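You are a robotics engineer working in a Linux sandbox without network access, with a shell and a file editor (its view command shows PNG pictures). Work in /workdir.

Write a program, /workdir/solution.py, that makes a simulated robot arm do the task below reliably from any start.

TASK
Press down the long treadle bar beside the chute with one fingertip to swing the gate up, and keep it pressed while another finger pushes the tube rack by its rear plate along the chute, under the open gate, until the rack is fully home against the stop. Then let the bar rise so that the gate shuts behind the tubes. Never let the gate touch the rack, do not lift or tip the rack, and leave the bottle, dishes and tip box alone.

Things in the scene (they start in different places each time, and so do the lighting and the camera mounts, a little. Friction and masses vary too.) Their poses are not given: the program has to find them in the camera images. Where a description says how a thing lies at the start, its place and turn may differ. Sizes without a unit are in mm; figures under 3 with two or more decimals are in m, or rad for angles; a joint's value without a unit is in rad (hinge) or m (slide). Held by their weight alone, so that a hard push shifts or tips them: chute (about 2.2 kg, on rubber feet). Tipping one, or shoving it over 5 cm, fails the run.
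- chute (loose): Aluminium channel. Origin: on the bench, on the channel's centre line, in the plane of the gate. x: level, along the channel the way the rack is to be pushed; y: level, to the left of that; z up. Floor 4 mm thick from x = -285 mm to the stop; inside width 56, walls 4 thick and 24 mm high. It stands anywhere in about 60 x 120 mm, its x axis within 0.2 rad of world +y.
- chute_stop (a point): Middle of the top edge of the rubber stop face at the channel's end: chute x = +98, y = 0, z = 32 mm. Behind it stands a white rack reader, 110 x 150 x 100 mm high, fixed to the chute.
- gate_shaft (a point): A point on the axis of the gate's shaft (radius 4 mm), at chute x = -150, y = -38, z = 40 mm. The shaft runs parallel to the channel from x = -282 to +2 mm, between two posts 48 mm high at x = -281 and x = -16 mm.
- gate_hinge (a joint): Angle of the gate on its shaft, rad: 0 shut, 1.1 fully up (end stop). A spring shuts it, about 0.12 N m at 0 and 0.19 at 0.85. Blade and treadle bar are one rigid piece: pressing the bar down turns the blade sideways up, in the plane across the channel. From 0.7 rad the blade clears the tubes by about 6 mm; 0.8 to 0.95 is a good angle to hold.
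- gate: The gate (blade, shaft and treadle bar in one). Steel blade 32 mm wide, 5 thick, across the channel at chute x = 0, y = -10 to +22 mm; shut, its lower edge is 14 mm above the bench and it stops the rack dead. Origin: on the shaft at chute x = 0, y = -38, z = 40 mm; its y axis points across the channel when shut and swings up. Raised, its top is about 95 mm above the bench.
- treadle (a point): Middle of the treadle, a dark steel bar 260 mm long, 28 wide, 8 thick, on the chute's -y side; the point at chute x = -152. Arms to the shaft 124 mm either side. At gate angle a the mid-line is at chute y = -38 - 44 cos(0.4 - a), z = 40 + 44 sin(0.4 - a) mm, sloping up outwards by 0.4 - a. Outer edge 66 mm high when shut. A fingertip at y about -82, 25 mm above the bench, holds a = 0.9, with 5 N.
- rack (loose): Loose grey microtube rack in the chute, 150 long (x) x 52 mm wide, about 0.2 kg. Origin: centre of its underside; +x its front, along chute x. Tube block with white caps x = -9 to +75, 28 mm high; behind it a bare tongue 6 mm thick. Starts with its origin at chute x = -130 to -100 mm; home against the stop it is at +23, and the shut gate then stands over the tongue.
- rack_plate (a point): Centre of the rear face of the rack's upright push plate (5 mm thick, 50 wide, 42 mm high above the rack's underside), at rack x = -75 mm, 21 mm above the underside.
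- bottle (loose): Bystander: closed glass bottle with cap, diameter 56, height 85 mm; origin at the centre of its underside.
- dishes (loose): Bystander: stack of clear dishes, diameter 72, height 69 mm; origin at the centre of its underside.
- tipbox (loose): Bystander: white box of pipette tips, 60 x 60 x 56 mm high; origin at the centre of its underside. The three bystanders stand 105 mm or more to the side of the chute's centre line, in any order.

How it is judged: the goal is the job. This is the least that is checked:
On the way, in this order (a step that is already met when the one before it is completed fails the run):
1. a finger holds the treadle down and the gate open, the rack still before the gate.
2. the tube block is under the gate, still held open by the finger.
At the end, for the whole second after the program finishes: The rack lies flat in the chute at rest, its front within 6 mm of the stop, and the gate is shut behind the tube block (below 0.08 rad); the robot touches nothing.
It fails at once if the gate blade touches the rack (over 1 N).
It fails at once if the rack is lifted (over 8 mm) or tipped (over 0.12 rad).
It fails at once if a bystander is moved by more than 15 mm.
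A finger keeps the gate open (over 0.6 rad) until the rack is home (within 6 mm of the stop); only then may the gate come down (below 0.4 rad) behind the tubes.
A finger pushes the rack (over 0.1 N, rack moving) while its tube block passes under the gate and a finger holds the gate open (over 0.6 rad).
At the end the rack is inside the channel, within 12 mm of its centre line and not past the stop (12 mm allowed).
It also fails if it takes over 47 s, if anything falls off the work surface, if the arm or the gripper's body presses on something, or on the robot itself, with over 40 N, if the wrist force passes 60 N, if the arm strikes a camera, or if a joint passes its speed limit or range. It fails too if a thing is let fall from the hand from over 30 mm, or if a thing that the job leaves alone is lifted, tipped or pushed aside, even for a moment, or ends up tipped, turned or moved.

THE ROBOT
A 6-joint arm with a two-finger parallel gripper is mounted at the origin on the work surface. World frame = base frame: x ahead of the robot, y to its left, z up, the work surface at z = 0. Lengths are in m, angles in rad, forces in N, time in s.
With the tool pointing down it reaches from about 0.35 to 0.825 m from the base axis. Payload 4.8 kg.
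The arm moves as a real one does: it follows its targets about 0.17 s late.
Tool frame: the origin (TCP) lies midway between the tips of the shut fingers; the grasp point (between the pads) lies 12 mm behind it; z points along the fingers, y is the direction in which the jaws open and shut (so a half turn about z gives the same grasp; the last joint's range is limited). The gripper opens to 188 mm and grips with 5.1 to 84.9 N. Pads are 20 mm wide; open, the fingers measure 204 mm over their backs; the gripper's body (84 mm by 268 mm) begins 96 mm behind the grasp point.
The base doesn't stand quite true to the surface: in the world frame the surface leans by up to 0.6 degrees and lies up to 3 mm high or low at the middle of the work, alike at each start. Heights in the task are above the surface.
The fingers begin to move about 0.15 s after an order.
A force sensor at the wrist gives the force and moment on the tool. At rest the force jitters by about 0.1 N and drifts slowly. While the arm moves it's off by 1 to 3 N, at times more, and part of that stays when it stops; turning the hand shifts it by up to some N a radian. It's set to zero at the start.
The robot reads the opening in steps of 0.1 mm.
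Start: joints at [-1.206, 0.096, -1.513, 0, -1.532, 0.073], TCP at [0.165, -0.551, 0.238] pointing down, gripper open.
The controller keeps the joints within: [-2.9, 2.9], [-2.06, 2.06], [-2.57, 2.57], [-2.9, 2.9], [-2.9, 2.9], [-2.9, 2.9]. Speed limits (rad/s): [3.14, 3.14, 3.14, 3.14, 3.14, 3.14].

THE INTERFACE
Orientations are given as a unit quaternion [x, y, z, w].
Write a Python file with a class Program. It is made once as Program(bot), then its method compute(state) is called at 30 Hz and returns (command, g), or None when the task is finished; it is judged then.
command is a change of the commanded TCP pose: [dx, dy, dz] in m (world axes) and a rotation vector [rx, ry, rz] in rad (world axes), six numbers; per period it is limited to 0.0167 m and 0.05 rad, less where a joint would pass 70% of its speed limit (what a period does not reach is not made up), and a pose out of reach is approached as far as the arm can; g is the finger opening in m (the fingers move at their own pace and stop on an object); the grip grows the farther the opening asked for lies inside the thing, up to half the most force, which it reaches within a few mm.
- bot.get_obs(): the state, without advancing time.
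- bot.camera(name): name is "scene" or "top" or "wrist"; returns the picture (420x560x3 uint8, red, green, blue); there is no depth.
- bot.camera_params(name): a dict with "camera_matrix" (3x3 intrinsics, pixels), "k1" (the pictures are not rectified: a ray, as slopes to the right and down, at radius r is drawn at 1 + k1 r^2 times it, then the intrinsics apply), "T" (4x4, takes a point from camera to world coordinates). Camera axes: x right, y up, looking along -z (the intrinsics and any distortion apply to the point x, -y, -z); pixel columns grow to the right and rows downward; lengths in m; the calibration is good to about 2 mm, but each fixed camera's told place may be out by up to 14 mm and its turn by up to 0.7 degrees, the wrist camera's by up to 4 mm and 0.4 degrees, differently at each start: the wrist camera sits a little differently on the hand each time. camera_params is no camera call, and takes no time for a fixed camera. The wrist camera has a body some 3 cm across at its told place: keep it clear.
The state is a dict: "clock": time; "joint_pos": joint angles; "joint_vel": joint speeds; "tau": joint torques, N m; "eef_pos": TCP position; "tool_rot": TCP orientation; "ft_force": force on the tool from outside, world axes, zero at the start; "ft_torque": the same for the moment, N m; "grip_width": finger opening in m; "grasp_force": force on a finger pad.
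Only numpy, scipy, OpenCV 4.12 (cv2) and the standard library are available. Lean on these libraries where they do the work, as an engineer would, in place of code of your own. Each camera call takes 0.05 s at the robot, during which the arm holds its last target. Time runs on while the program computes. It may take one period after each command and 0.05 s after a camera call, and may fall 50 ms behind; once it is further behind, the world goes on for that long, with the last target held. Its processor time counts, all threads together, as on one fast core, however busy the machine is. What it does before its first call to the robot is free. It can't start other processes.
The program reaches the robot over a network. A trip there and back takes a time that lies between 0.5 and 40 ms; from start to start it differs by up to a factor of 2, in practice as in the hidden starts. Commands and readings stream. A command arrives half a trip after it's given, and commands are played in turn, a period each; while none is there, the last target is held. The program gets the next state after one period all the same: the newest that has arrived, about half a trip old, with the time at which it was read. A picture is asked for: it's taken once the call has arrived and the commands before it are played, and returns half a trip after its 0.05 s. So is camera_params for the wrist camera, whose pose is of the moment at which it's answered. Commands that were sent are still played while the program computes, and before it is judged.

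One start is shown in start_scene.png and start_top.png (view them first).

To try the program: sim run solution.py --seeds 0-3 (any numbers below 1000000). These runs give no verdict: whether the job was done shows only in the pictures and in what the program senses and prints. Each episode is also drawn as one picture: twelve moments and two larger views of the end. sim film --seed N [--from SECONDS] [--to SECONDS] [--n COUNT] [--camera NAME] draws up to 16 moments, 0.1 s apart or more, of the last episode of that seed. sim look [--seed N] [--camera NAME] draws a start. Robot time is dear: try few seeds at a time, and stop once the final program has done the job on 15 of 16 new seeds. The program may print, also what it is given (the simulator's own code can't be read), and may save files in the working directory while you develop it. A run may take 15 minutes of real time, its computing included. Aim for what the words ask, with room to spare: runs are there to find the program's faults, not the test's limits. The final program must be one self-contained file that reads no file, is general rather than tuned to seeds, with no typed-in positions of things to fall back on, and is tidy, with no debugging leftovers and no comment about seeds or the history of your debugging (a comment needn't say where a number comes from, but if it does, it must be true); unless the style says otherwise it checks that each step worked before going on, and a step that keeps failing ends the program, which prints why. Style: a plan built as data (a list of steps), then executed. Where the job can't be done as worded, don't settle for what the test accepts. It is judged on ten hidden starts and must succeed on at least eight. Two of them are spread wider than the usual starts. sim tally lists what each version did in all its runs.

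View /workdir/start_scene.png

View /workdir/start_top.png

```bash
cd /workdir; ls -la; sim --help; nproc; python3 -V
```

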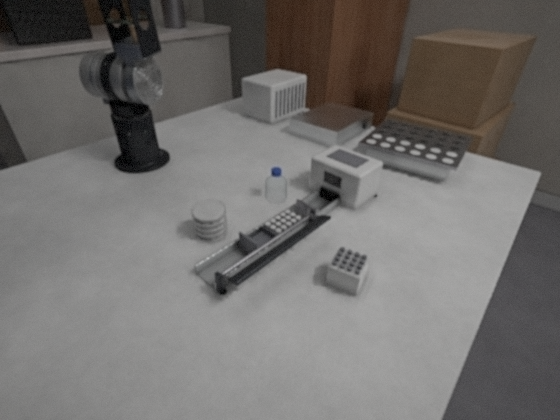

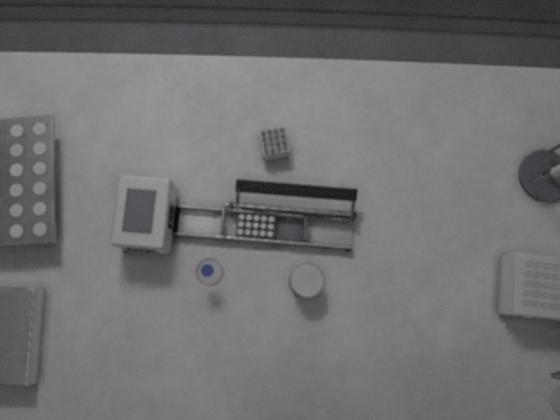

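```text
total 552
drwxr-xr-x  3 agent agent   4096 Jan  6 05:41 .
drwxr-xr-x 23 root  root    4096 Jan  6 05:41 ..
drwxr-xr-x  2 agent agent   4096 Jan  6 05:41 pics
-rw-r--r--  1 agent agent 293748 Jan  1  1970 start_scene.png
-rw-r--r--  1 agent agent 255727 Jan  1  1970 start_top.png
usage: sim [-h] {run,look,film,tally} ...

positional arguments:
  {run,look,film,tally}

options:
  -h, --help            show this help message and exit
4
Python 3.13.15
```

```bash
cd /workdir; sim run --help; sim look --help; sim film --help; sim tally --help; ls pics; python3 -c "import numpy,scipy,cv2;print(numpy.__version__,scipy.__version__,cv2.__version__)"; python3 -c "import matplotlib"; pip list 2>/dev/null
```

```bash
cd /workdir; python3 -c "
import cv2
a=cv2.imread('start_top.png')[110:330,90:390];b=cv2.imread('start_scene.png')[120:320,160:410]
cv2.imwrite('/tmp/a.png',cv2.resize(a,None,fx=4,fy=4,interpolation=cv2.INTER_CUBIC))
cv2.imwrite('/tmp/b.png',cv2.resize(b,None,fx=5,fy=5,interpolation=cv2.INTER_CUBIC))"
```

View /tmp/a.png

View /tmp/b.png

```text
usage: sim run [-h] [--seeds SEEDS] [--film] program

positional arguments:
  program

options:
  -h, --help     show this help message and exit
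  --seeds SEEDS
  --film
usage: sim look [-h] [--seed SEED] [--camera CAMERA]

options:
  -h, --help       show this help message and exit
  --seed SEED
  --camera CAMERA
usage: sim film [-h] [--seed SEED] [--from START] [--to STOP] [--n N]
                [--camera CAMERA]

options:
  -h, --help       show this help message and exit
  --seed SEED
  --from START
  --to STOP
  --n N
  --camera CAMERA
usage: sim tally [-h] [program]

positional arguments:
  program

options:
  -h, --help  show this help message and exit
2.3.5 1.16.1 4.12.0
Traceback (most recent call last):
  File "<string>", line 1, in <module>
    import matplotlib
ModuleNotFoundError: No module named 'matplotlib'
```

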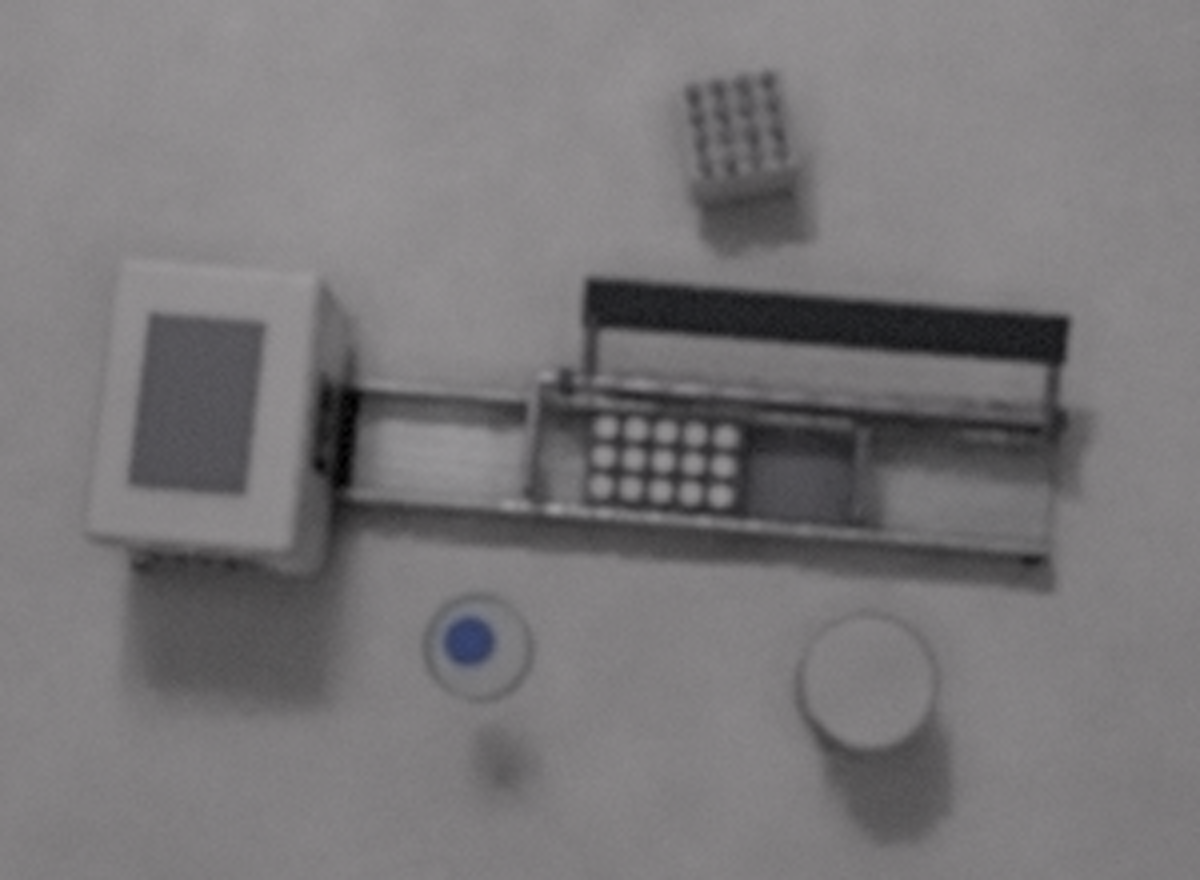

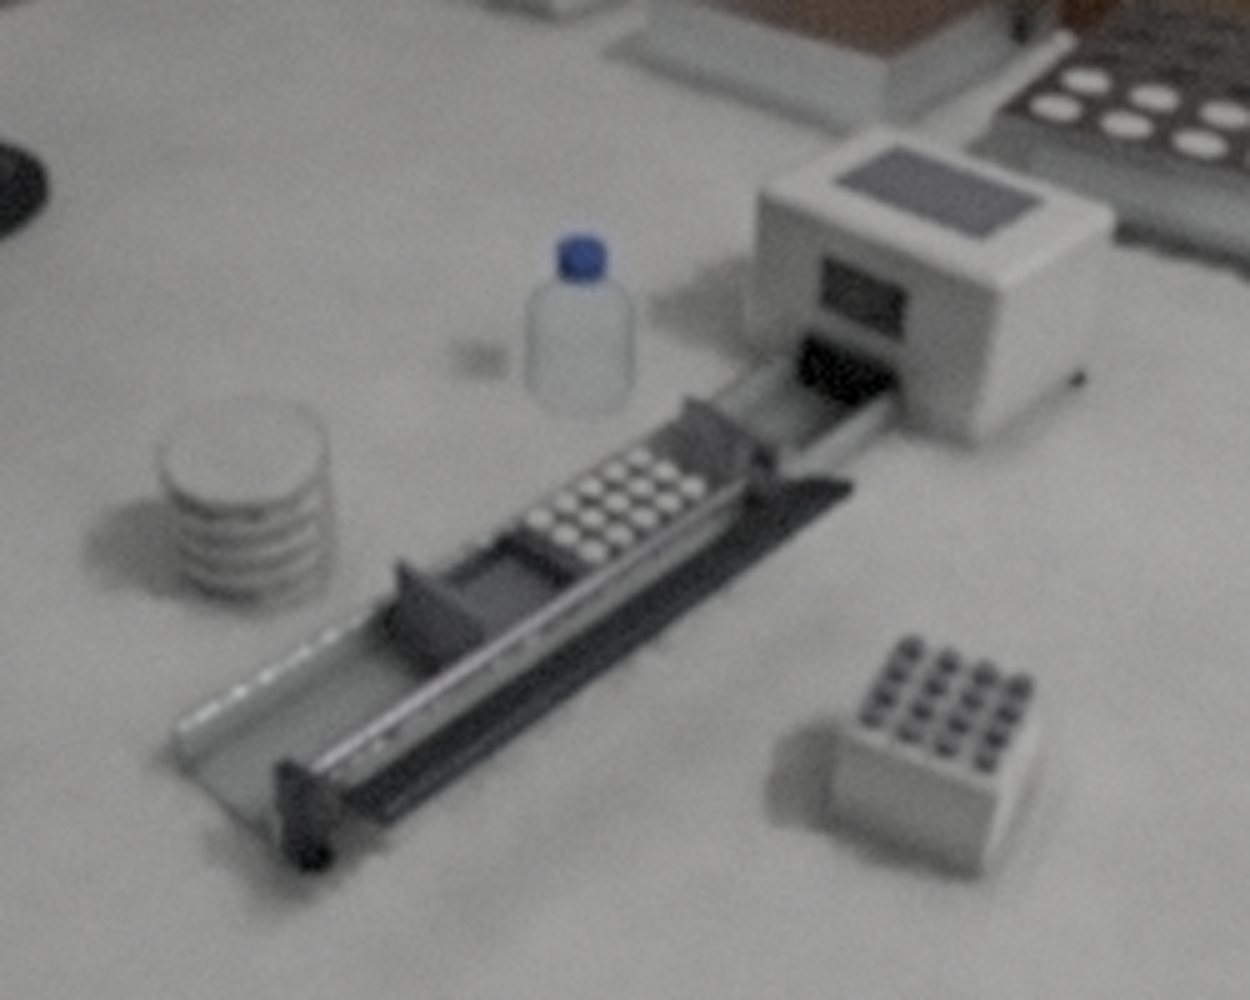

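```bash
cd /workdir; sim look --seed 1 --camera wrist; for s in 1 2 3 4 5 6; do sim look --seed $s --camera top; done; ls pics
```

```text
picture: /workdir/pics/look_1.png
picture: /workdir/pics/look_2.png
picture: /workdir/pics/look_3.png
picture: /workdir/pics/look_4.png
picture: /workdir/pics/look_5.png
picture: /workdir/pics/look_6.png
picture: /workdir/pics/look_7.png
look_1.png
look_2.png
look_3.png
look_4.png
look_5.png
look_6.png
look_7.png
```

```bash
cd /workdir; python3 -c "
import cv2,numpy as np
I=[cv2.imread(f'pics/look_{i}.png') for i in range(1,8)]
print([i.shape for i in I])
cv2.imwrite('/tmp/a.png',np.vstack([np.hstack(I[1:4]),np.hstack(I[4:7])]))"
```

View /tmp/a.png

View /workdir/pics/look_1.png

```text
[(420, 560, 3), (420, 560, 3), (420, 560, 3), (420, 560, 3), (420, 560, 3), (420, 560, 3), (420, 560, 3)]
```

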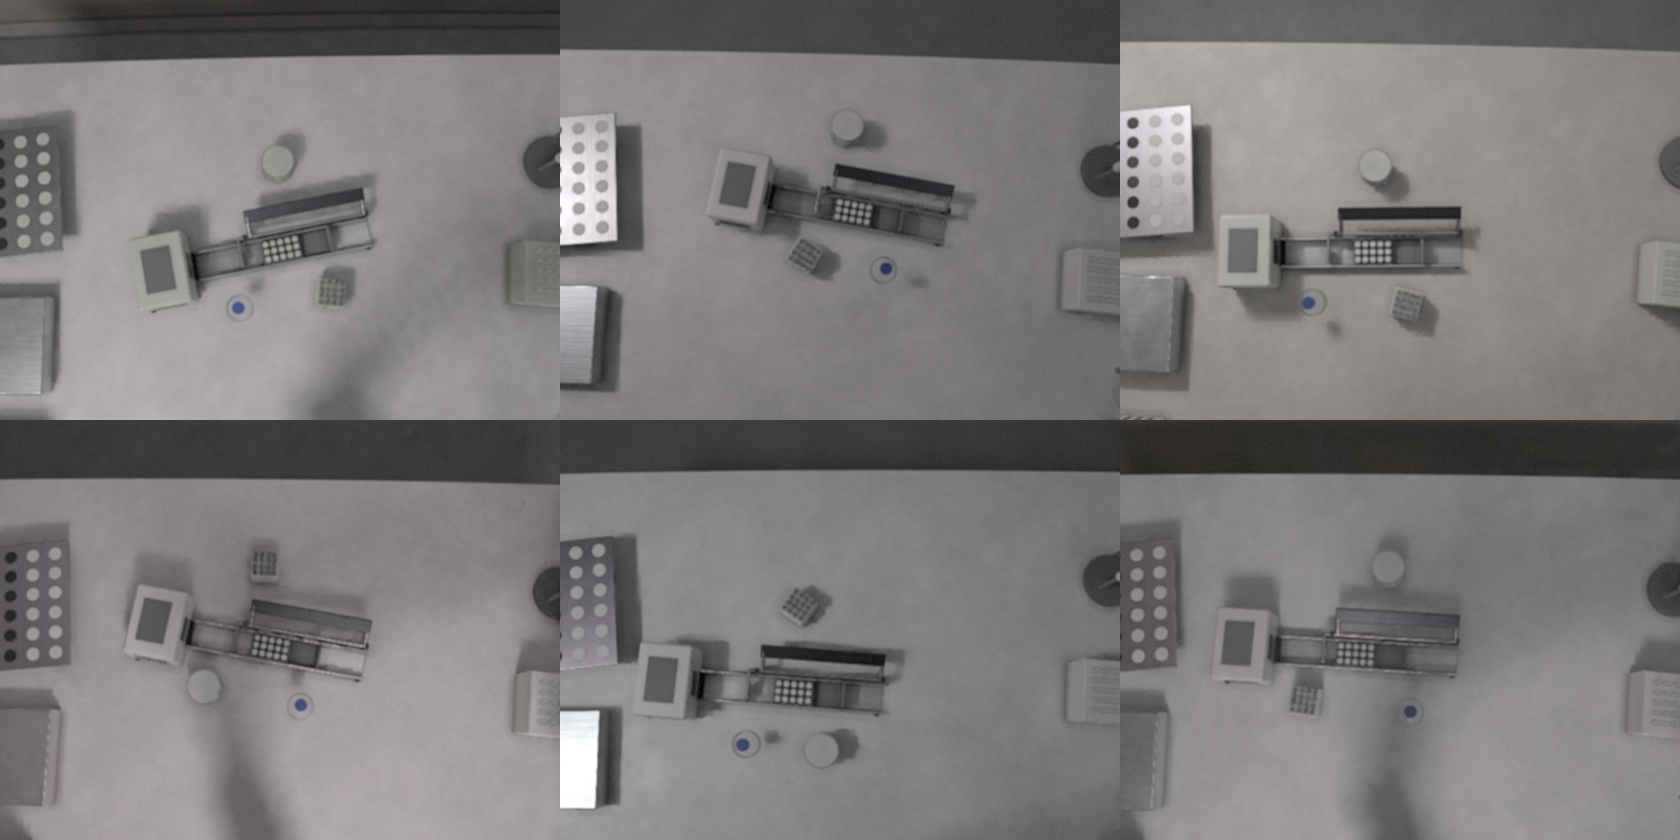

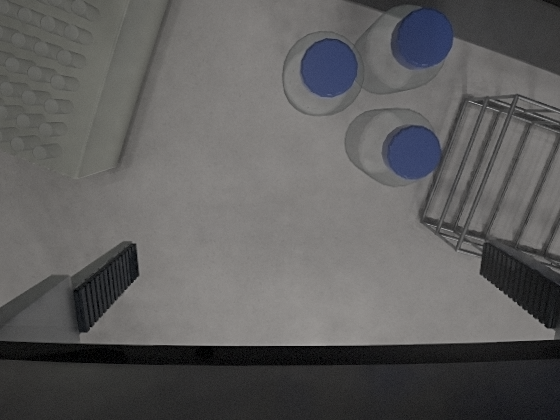

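```bash
cd /workdir; mkdir -p dev data; cat > dev/p0.py <<'E'
import numpy as np, pickle
from scipy.spatial.transform import Rotation as R
np.set_printoptions(precision=4,suppress=True)
class Program:
    def __init__(s,bot):
        s.bot=bot
    def compute(s,st):
        print(st)
        print(R.from_quat(st['tool_rot']).as_matrix())
        d={}
        for c in ('top','scene','wrist'):
            p=s.bot.camera_params(c); print(c,p); d[c]=(s.bot.camera(c),p)
        T=np.eye(4);T[:3,:3]=R.from_quat(st['tool_rot']).as_matrix();T[:3,3]=st['eef_pos']
        print(np.linalg.inv(T)@np.array(d['wrist'][1]['T']))
        import time
        pickle.dump(d,open(f'/workdir/data/start_{time.time_ns()}.pkl','wb'))
        return None
E
sim run dev/p0.py --seeds 1; ls data pics
```

```text
seed 1: ran (1.52 s)
  peaks (forces smoothed over 0.04 s; joint_speed as a share of its limit): {'wrist_N': 2.14, 'joint_speed': 0.01}
  printed:
    {'clock': 0.0, 'joint_pos': array([-1.2061,  0.101 , -1.5195,  0.0045, -1.5285,  0.0733]), 'joint_vel': array([ 0.0003, -0.0055,  0.0095, -0.0027,  0.0006,  0.0012]), 'tau': array([ -0.0305, -22.6352,  19.595 ,  -1.2321,  -0.2712,   0.0166]), 'eef_pos': array([ 0.1665, -0.549 ,  0.2322]), 'tool_rot': array([ 0.8022, -0.597 , -0.0019, -0.0039]), 'ft_force': array([0., 0., 0.]), 'ft_torque': array([0.0097, 0.0065, 0.0037]), 'grasp_force': 0.0, 'grip_width': 0.188136}
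    [[ 0.2871 -0.9579  0.0016]
     [-0.9579 -0.2871  0.0085]
     [-0.0077 -0.0039 -1.    ]]
    top {'camera_matrix': array([[556.7223,   0.    , 278.7798],
           [  0.    , 556.7223, 214.0677],
           [  0.    ,   0.    ,   1.    ]]), 'k1': -0.06696541912760409, 'T': array([[-0.0196,  0.9842, -0.1758,  0.3469],
           [-0.9998, -0.0203, -0.002 , -0.0039],
           [-0.0055,  0.1757,  0.9844,  1.2095],
           [ 0.    ,  0.    ,  0.    ,  1.    ]])}
    scene {'camera_matrix': array([[331.1019,   0.    , 276.481 ],
           [  0.    , 331.1019, 208.23  ],
           [  0.    ,   0.    ,   1.    ]]), 'k1': 0.008282453277897648, 'T': array([[ 0.7851, -0.3691,  0.4973,  0.9023],
           [ 0.6192,  0.4524, -0.6418, -0.4575],
           [ 0.0119,  0.8118,  0.5838,  0.4655],
           [ 0.    ,  0.    ,  0.    ,  1.    ]])}
    wrist {'camera_matrix': array([[392.9352,   0.    , 283.2956],
           [  0.    , 392.9352, 209.7305],
           [  0.    ,   0.    ,   1.    ]]), 'k1': -0.07547706791431358, 'T': array([[-0.9582,  0.279 ,  0.0639,  0.2018],
           [-0.2862, -0.9321, -0.2218, -0.6151],
           [-0.0024, -0.2308,  0.973 ,  0.433 ],
           [ 0.    ,  0.    ,  0.    ,  1.    ]])}
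    [[-0.0009  0.9747  0.2233  0.0719]
     [ 1.      0.0012 -0.0013 -0.0156]
     [-0.0016  0.2233 -0.9747 -0.2013]
     [ 0.      0.      0.      1.    ]]
1 run
data:
start_1799214179094921183.pkl

pics:
look_1.png
look_2.png
look_3.png
look_4.png
look_5.png
look_6.png
look_7.png
```

```bash
cd /workdir; cat > dev/coarse.py <<'E'
import numpy as np, cv2
def project(P,cam):
    T=np.asarray(cam['T']);K=np.asarray(cam['camera_matrix'])
    c=(P-T[:3,3])@T[:3,:3]
    s=np.stack([c[...,0],-c[...,1]],-1)/-c[...,2:]
    s=s*(1+cam['k1']*(s**2).sum(-1,keepdims=True))
    return s*[K[0,0],K[1,1]]+K[:2,2]
def coarse(img,cam):
    g=cv2.cvtColor(img,cv2.COLOR_RGB2GRAY).astype(np.float32)
    step=0.002
    xs=np.arange(0.25,0.9,step);ys=np.arange(-0.4,0.4,step)
    X,Y=np.meshgrid(xs,ys)
    uv=project(np.stack([X,Y,np.full_like(X,0.034)],-1),cam).astype(np.float32)
    plan=cv2.remap(g,uv,None,cv2.INTER_LINEAR,borderMode=cv2.BORDER_REPLICATE)
    band=lambda a:a-cv2.GaussianBlur(a,(0,0),3)
    plan=band(plan)
    n=23;t=np.arange(-n,n+1)*step;U,V=np.meshgrid(t,t)
    out=[]
    for yaw in np.pi/2+np.arange(-0.45,0.451,0.03):
        c,s=np.cos(yaw),np.sin(yaw)
        tp=np.zeros_like(U)
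        for i in range(-2,3):
            for j in range(-1,2):
                tp+=np.exp(-((U-0.016*(i*c-j*s))**2+(V-0.016*(i*s+j*c))**2)/(2*0.004**2))
        r=cv2.matchTemplate(plan,band(tp.astype(np.float32)),cv2.TM_CCOEFF_NORMED)
        _,m,_,l=cv2.minMaxLoc(r)
        cv2.circle(r,l,25,0,-1)
        out.append((m,xs[l[0]+n],ys[l[1]+n],yaw,r.max()))
    b=max(out)
    return b[:4],max(o[4] for o in out)
if __name__=='__main__':
    import pickle,glob,time
    d=pickle.load(open(glob.glob('data/start_*')[0],'rb'))
    for f in ['start_top.png']+[f'pics/look_{i}.png' for i in range(2,8)]:
        t=time.time();print(f,np.round(coarse(cv2.imread(f)[...,::-1].copy(),d['top'][1])[0],3),coarse(cv2.imread(f)[...,::-1].copy(),d['top'][1])[1],time.time()-t)
E
python3 dev/coarse.py
```

```text
start_top.png [0.746 0.534 0.048 1.481] 0.44082353 0.15675830841064453
pics/look_2.png [ 0.848  0.482 -0.004  1.751] 0.44253945 0.14826488494873047
pics/look_3.png [ 0.903  0.562 -0.032  1.361] 0.460834 0.15293169021606445
pics/look_4.png [0.862 0.478 0.056 1.571] 0.43580297 0.15106439590454102
pics/look_5.png [0.806 0.53  0.018 1.361] 0.43829274 0.14412355422973633
pics/look_6.png [0.886 0.436 0.098 1.481] 0.46896923 0.1405620574951172
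pics/look_7.png [0.792 0.516 0.092 1.481] 0.4475918 0.14050793647766113
```

```bash
cd /workdir; { sed '/^if __name__/,$d' dev/coarse.py; cat <<'E'
import pickle,time
from scipy.spatial.transform import Rotation as R
np.set_printoptions(precision=4,suppress=True)
def down(yaw): return R.from_euler('z',yaw)*R.from_euler('x',np.pi)
class Program:
    def __init__(s,bot):
        s.bot=bot;s.gen=s.run();s.log=[];s.shots=[];s.g=0.188
    def compute(s,st):
        s.st=st
        c=next(s.gen,None)
        if c is None:
            pickle.dump((s.log,s.shots),open(f'/workdir/data/look_{time.time_ns()}.pkl','wb'));return None
        s.p=s.p+c[:3];s.r=R.from_rotvec(c[3:])*s.r
        s.log.append((st,s.p,s.r.as_quat()))
        return c,s.g
    def move(s,p,r,v=0.25,w=0.8):
        dp=p-s.p;dr=(r*s.r.inv()).as_rotvec()
        n=int(30*max(1.5*np.linalg.norm(dp)/v,1.5*np.linalg.norm(dr)/w,0.4))
        u=np.linspace(0,1,n+1)
        for d in np.diff(u*u*(3-2*u)): yield np.r_[dp*d,dr*d]
        for i in range(18): yield np.zeros(6)
        print(s.st['clock'],'err',s.st['eef_pos']-s.p,(R.from_quat(s.st['tool_rot'])*s.r.inv()).as_rotvec(),s.st['ft_force'],s.st['joint_pos'])
    def shot(s,c='wrist'):
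        s.shots.append((c,s.bot.camera(c),s.bot.camera_params(c),s.st))
    def run(s):
        s.p=np.array(s.st['eef_pos']);s.r=R.from_quat(s.st['tool_rot'])
        s.shot('top');s.shot()
        (m,x,y,yaw),_=coarse(s.shots[0][1],s.shots[0][2]);print(m,x,y,yaw)
        Rz=R.from_euler('z',yaw)
        P=lambda a,b,c:np.array([x,y,0])+Rz.apply([a,b,c])
        s.g=0.076
        yield from s.move(P(0,0.0,0.2),down(yaw-np.pi/2),0.35,1.0);s.shot()
        yield from s.move(P(-0.03,-0.0,0.12),down(yaw-np.pi/2));s.shot()
        yield from s.move(P(-0.04,-0.04,0.2),down(yaw),w=1.1);s.shot()
        yield from s.move(P(-0.06,-0.04,0.12),down(yaw));s.shot()
        yield from s.move(P(-0.135,-0.04,0.09),down(yaw));s.shot();s.shot('scene');s.shot('top')
E
} > dev/p1.py; sim run dev/p1.py --seeds 6; ls data pics
```

```text
seed 6: ran (11.67 s, 0.07 s of it while the program computed)
  peaks (forces smoothed over 0.04 s; joint_speed as a share of its limit): {'wrist_N': 4.42, 'joint_speed': 0.36}
  printed:
    0.7833611369132996 0.5240000000000002 0.06200000000000039 1.540796326794896
    3.8417 err [-0.0012 -0.0019  0.0063] [-0.0043 -0.0074  0.0003] [-0.8017 -0.01   -1.563 ] [ 0.1981 -0.0307 -1.704  -0.0057 -1.462   0.2283]
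    5.025 err [-0.0008 -0.0028  0.0067] [-0.0052 -0.0082 -0.0005] [-1.1911  0.4681 -1.3394] [ 0.1405 -0.0028 -1.8273 -0.0066 -1.3097  0.1727]
    7.8417 err [-0.0012 -0.0017  0.0061] [ 0.0074 -0.004   0.0015] [-0.6544 -0.1112 -1.3145] [ 0.1041  0.0642 -1.607   0.007  -1.4656 -1.4389]
    8.9917 err [-0.0009 -0.0019  0.0066] [ 0.0078 -0.0047 -0.0001] [-0.6827 -0.109  -1.1729] [ 0.0678  0.0982 -1.7214  0.0077 -1.3168 -1.4748]
    10.1417 err [-0.001  -0.0017  0.0064] [ 0.0084 -0.0047 -0.0011] [-0.8492  0.1147 -1.4088] [-0.0662  0.1281 -1.7473  0.0092 -1.262  -1.6087]
seed 6 drawn, picture: /workdir/pics/film_2_6.png
1 run
data:
look_1799214264027717343.pkl
start_1799214179094921183.pkl

pics:
film_2_6.png
look_1.png
look_2.png
look_3.png
look_4.png
look_5.png
look_6.png
look_7.png
```

```bash
cd /workdir; python3 -c "
import cv2,numpy as np,pickle,glob
log,sh=pickle.load(open(sorted(glob.glob('data/look_*'))[-1],'rb'))
I=[s[1][...,::-1] for s in sh]
cv2.imwrite('/tmp/a.png',np.vstack([np.hstack(I[2:5]),np.hstack(I[5:8])]))
cv2.imwrite('/tmp/b.png',cv2.resize(I[5],None,fx=2.5,fy=2.5,interpolation=cv2.INTER_CUBIC))
cv2.imwrite('/tmp/c.png',cv2.resize(I[3],None,fx=2.5,fy=2.5,interpolation=cv2.INTER_CUBIC))
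for s,p,q in log[:12]:print(s['clock'],s['eef_pos'],p)
"
```

View /tmp/a.png

View /tmp/b.png

View /tmp/c.png

View /workdir/pics/film_2_6.png

```text
0.0 [ 0.16653151 -0.54895265  0.23220164] [ 0.16666007 -0.54873294  0.23219006]
0.2417 [ 0.16650342 -0.54885906  0.23200562] [ 0.16704193 -0.54808029  0.23215566]
0.275 [ 0.16651953 -0.54886027  0.23199693] [ 0.16767142 -0.54700444  0.23209895]
0.3083 [ 0.16648555 -0.54867101  0.23159468] [ 0.16854283 -0.5455151   0.23202045]
0.3417 [ 0.16648589 -0.54871782  0.2316896 ] [ 0.16965047 -0.54362202  0.23192067]
0.375 [ 0.16653012 -0.54885986  0.23201142] [ 0.17098866 -0.54133491  0.23180013]
0.4083 [ 0.16649077 -0.54877794  0.23192797] [ 0.17255169 -0.53866351  0.23165932]
0.4417 [ 0.16654659 -0.54849075  0.23211031] [ 0.17433389 -0.53561755  0.23149878]
0.475 [ 0.16648621 -0.54801793  0.23295353] [ 0.17632954 -0.53220675  0.23131901]
0.5083 [ 0.16627967 -0.54721223  0.23386631] [ 0.17853297 -0.52844085  0.23112052]
0.5417 [ 0.16634067 -0.54587454  0.23460211] [ 0.18093848 -0.52432957  0.23090382]
0.575 [ 0.16803532 -0.54354705  0.23505428] [ 0.18354038 -0.51988264  0.23066944]
```

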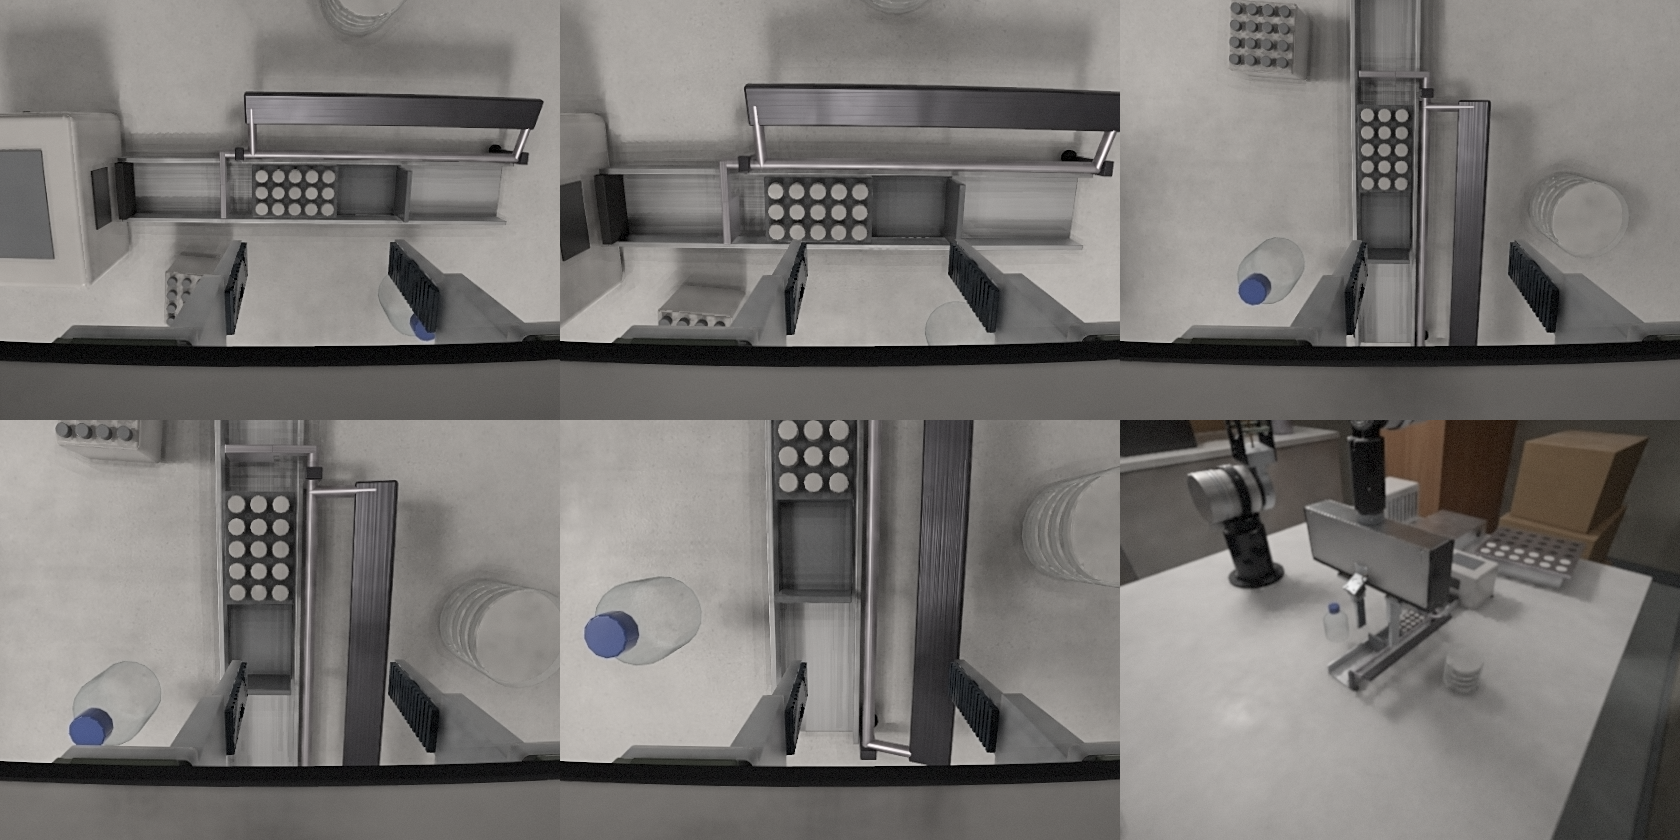

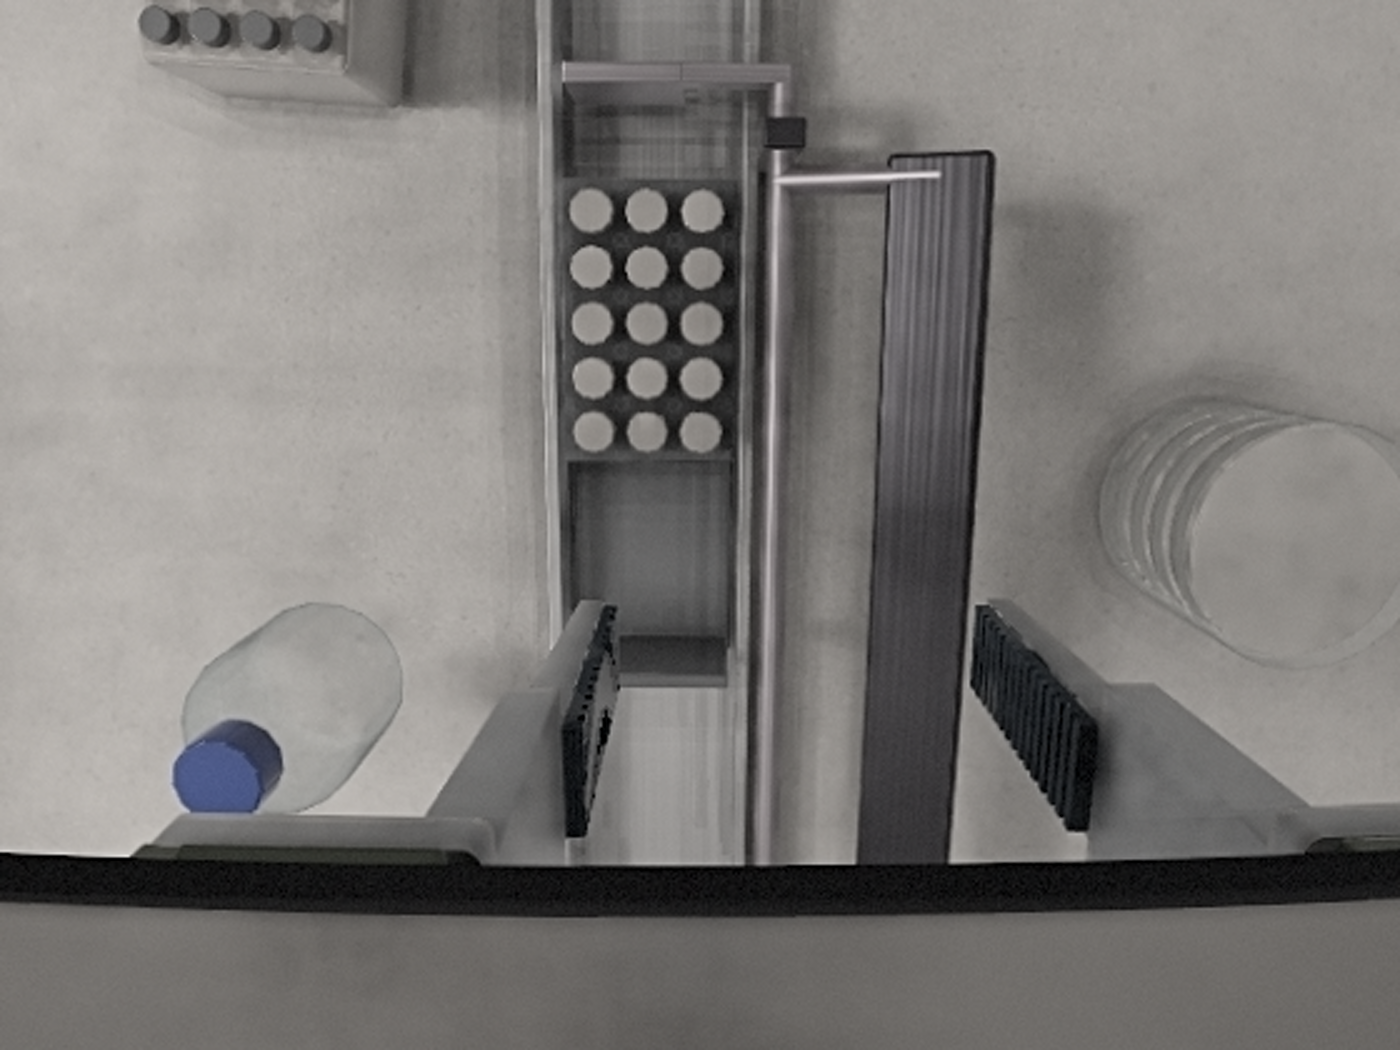

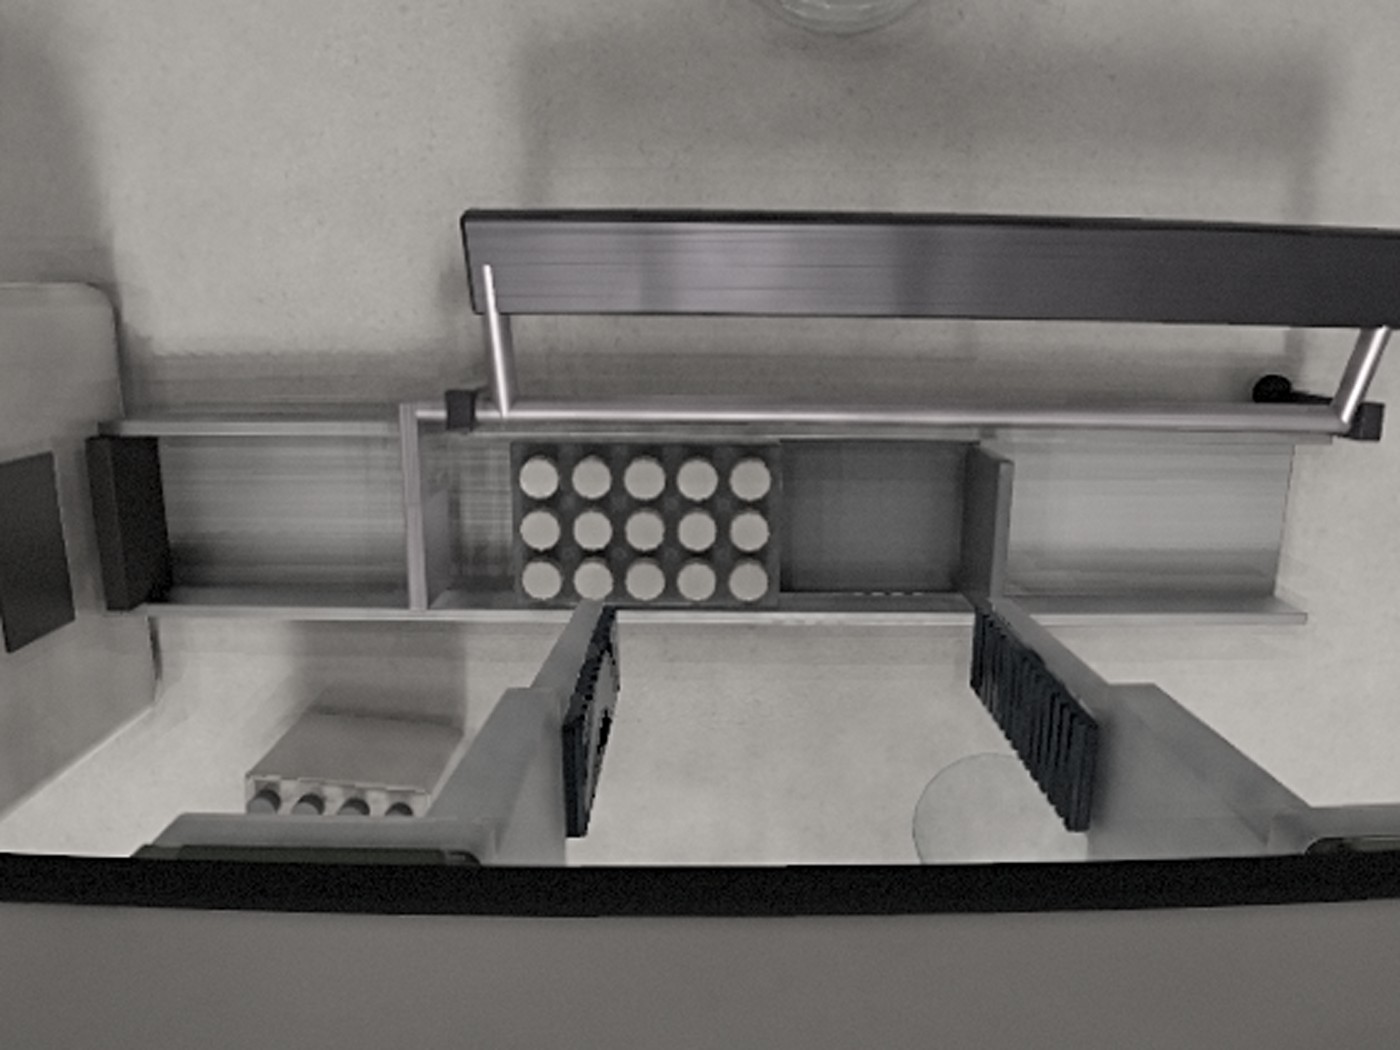

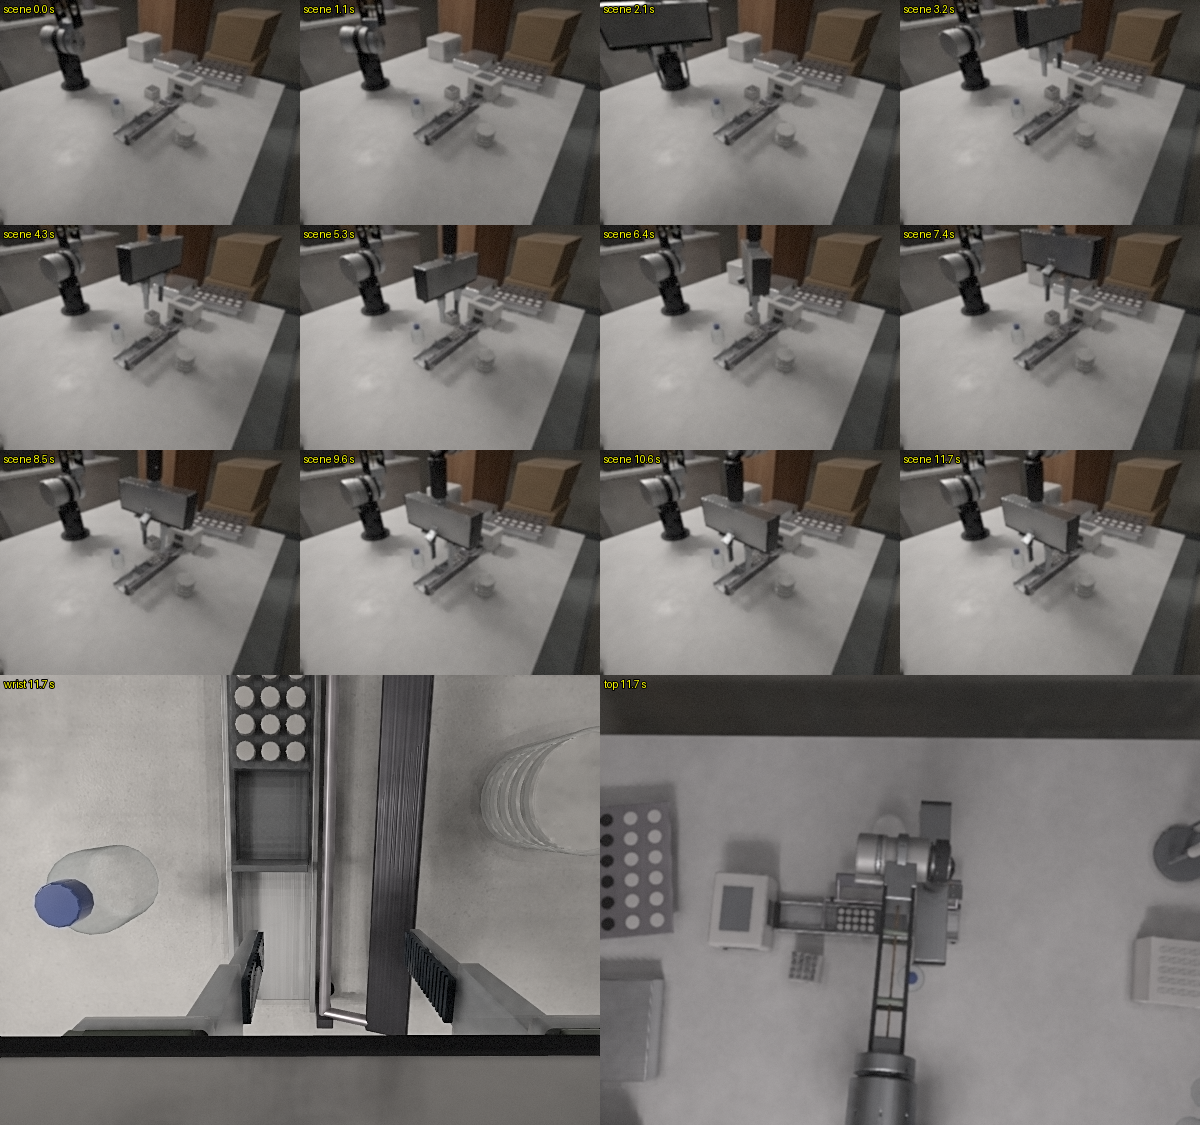

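```bash
cd /workdir; cat > dev/ba.py <<'E'
import sys;sys.path.insert(0,'dev')
from coarse import *
import pickle,glob
from scipy.optimize import least_squares
from scipy.spatial.transform import Rotation as R
np.set_printoptions(precision=4,suppress=True,linewidth=150)
log,sh=pickle.load(open(sorted(glob.glob('data/look_*'))[0],'rb'))
(m,x,y,yaw),_=coarse(sh[0][1],sh[0][2])
G=np.array([[i,j,0] for i in range(-2,3) for j in (-1,0,1)],float)
def blobs(img):
    g=cv2.GaussianBlur(cv2.cvtColor(img,cv2.COLOR_RGB2GRAY),(0,0),0.7)
    p=cv2.SimpleBlobDetector_Params();p.blobColor=255;p.minArea=60;p.maxArea=900;p.minThreshold=40;p.maxThreshold=240;p.filterByCircularity=True;p.minCircularity=0.75;p.minDistBetweenBlobs=5
    return np.array([k.pt for k in cv2.SimpleBlobDetector_create(p).detect(g)])
V=[]
for c,img,cam,st in sh[2:7]:
    T=np.eye(4);T[:3,:3]=R.from_quat(st['tool_rot']).as_matrix();T[:3,3]=st['eef_pos']
    print((np.linalg.inv(T)@cam['T'])[:3].ravel())
    b=blobs(img);P=R.from_euler('z',yaw).apply(G*0.016)+[x,y,0.034];uv=project(P,cam)
    best=max(((np.linalg.norm((uv+s)[:,None]-b,axis=2).min(1)<4).sum()-np.linalg.norm(s)*1e-2,tuple(s)) for s in (b[:,None]-uv).reshape(-1,2))
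    D=np.linalg.norm((uv+best[1])[:,None]-b,axis=2);ok=D.min(1)<4
    print(len(b),best,ok.sum());V.append((cam,ok,b[D.argmin(1)][ok]))
def adj(cam,q):
    D=np.eye(4);D[:3,:3]=R.from_rotvec(q[3:6]).as_matrix();D[:3,3]=q[:3]
    return dict(cam,T=cam['T']@D)
def res(q):
    P=R.from_euler('xyz',[q[12],q[13],q[3]]).apply(G*[q[4],q[5],0])+q[:3]
    return np.concatenate([(project(P[ok],adj(cam,q[6:12]))-uv).ravel()/0.3 for cam,ok,uv in V]+[q[6:9]/0.002,q[9:12]/0.004,q[12:]/0.01])
r=least_squares(res,[x,y,0.034,yaw,.016,.016]+[0]*8,x_scale=0.001)
print(r.x*1000,np.std(r.fun)*0.3);print(np.sqrt(np.diag(np.linalg.inv(r.jac.T@r.jac)))*1000)
o=0
for cam,ok,uv in V:
    e=r.fun[o:o+2*ok.sum()].reshape(-1,2)*.3;o+=2*ok.sum();print(e.mean(0),e.std(0))
q=r.x
# rectified crops with mm scale
out=[]
for z,k in ((0.0655,3),(0.032,3),(0.048,3),(0.032,2)):
    xs=np.arange(-0.25,0.18,0.0003);ys=np.arange(0.04,-0.1,-0.0003);X,Y=np.meshgrid(xs,ys)
    P=R.from_euler('z',q[3]).apply(np.stack([X,Y,X*0],-1).reshape(-1,3))+[q[0],q[1],z]
    im=cv2.remap(sh[k][1][...,::-1].copy(),project(P,adj(sh[k][2],q[6:12])).reshape(*X.shape,2).astype(np.float32),None,cv2.INTER_CUBIC)
    out.append(im)
pickle.dump(q,open('/tmp/q.pkl','wb'))
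E
python3 dev/ba.py
```

```text
[-0.0008  0.9748  0.2231  0.072   1.      0.0011 -0.0013 -0.0156 -0.0016  0.2231 -0.9748 -0.2014]
15 (np.float64(14.966998784320936), (np.float64(-1.5177498803315643), np.float64(-2.930398891569979))) 15
[-0.0009  0.9747  0.2234  0.0719  1.      0.0012 -0.0014 -0.0156 -0.0016  0.2234 -0.9747 -0.2013]
15 (np.float64(14.96222902355793), (np.float64(-2.2896913331125006), np.float64(-3.003960754228274))) 15
[-0.001   0.9748  0.2231  0.0719  1.      0.0013 -0.0014 -0.0156 -0.0016  0.2231 -0.9748 -0.2015]
15 (np.float64(14.929373398717676), (np.float64(5.914891170565113), np.float64(-3.859433964624145))) 15
[-0.0009  0.9748  0.2232  0.0719  1.      0.0012 -0.0012 -0.0156 -0.0014  0.2232 -0.9748 -0.2013]
15 (np.float64(14.910741632182052), (np.float64(6.783994920419843), np.float64(-5.800687474339526))) 15
[-0.0006  0.9748  0.2232  0.0719  1.      0.001  -0.0013 -0.0156 -0.0015  0.2232 -0.9748 -0.2014]
9 (np.float64(8.89607908607468), (np.float64(7.435202354980561), np.float64(-7.260394579582481))) 9
[ 527.6987   66.4373   35.8729 1521.2412   15.9927   16.008    -2.0388   -0.1962   -0.0353    0.7242    2.6953   -8.4756   -0.2011   -0.9368] 0.09988199186925972
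[0.0662 0.0723 2.0207 1.5818 0.0233 0.0413 0.2585 0.4978 1.9547 0.8447 0.7263 1.2108 8.3207 6.9511]
[0.0327 0.0579] [0.0691 0.0824]
[-0.0274 -0.0467] [0.0477 0.1172]
[-0.0268 -0.0629] [0.0748 0.0431]
[0.0128 0.0606] [0.0492 0.0465]
[ 0.0111 -0.0145] [0.0845 0.0446]
```

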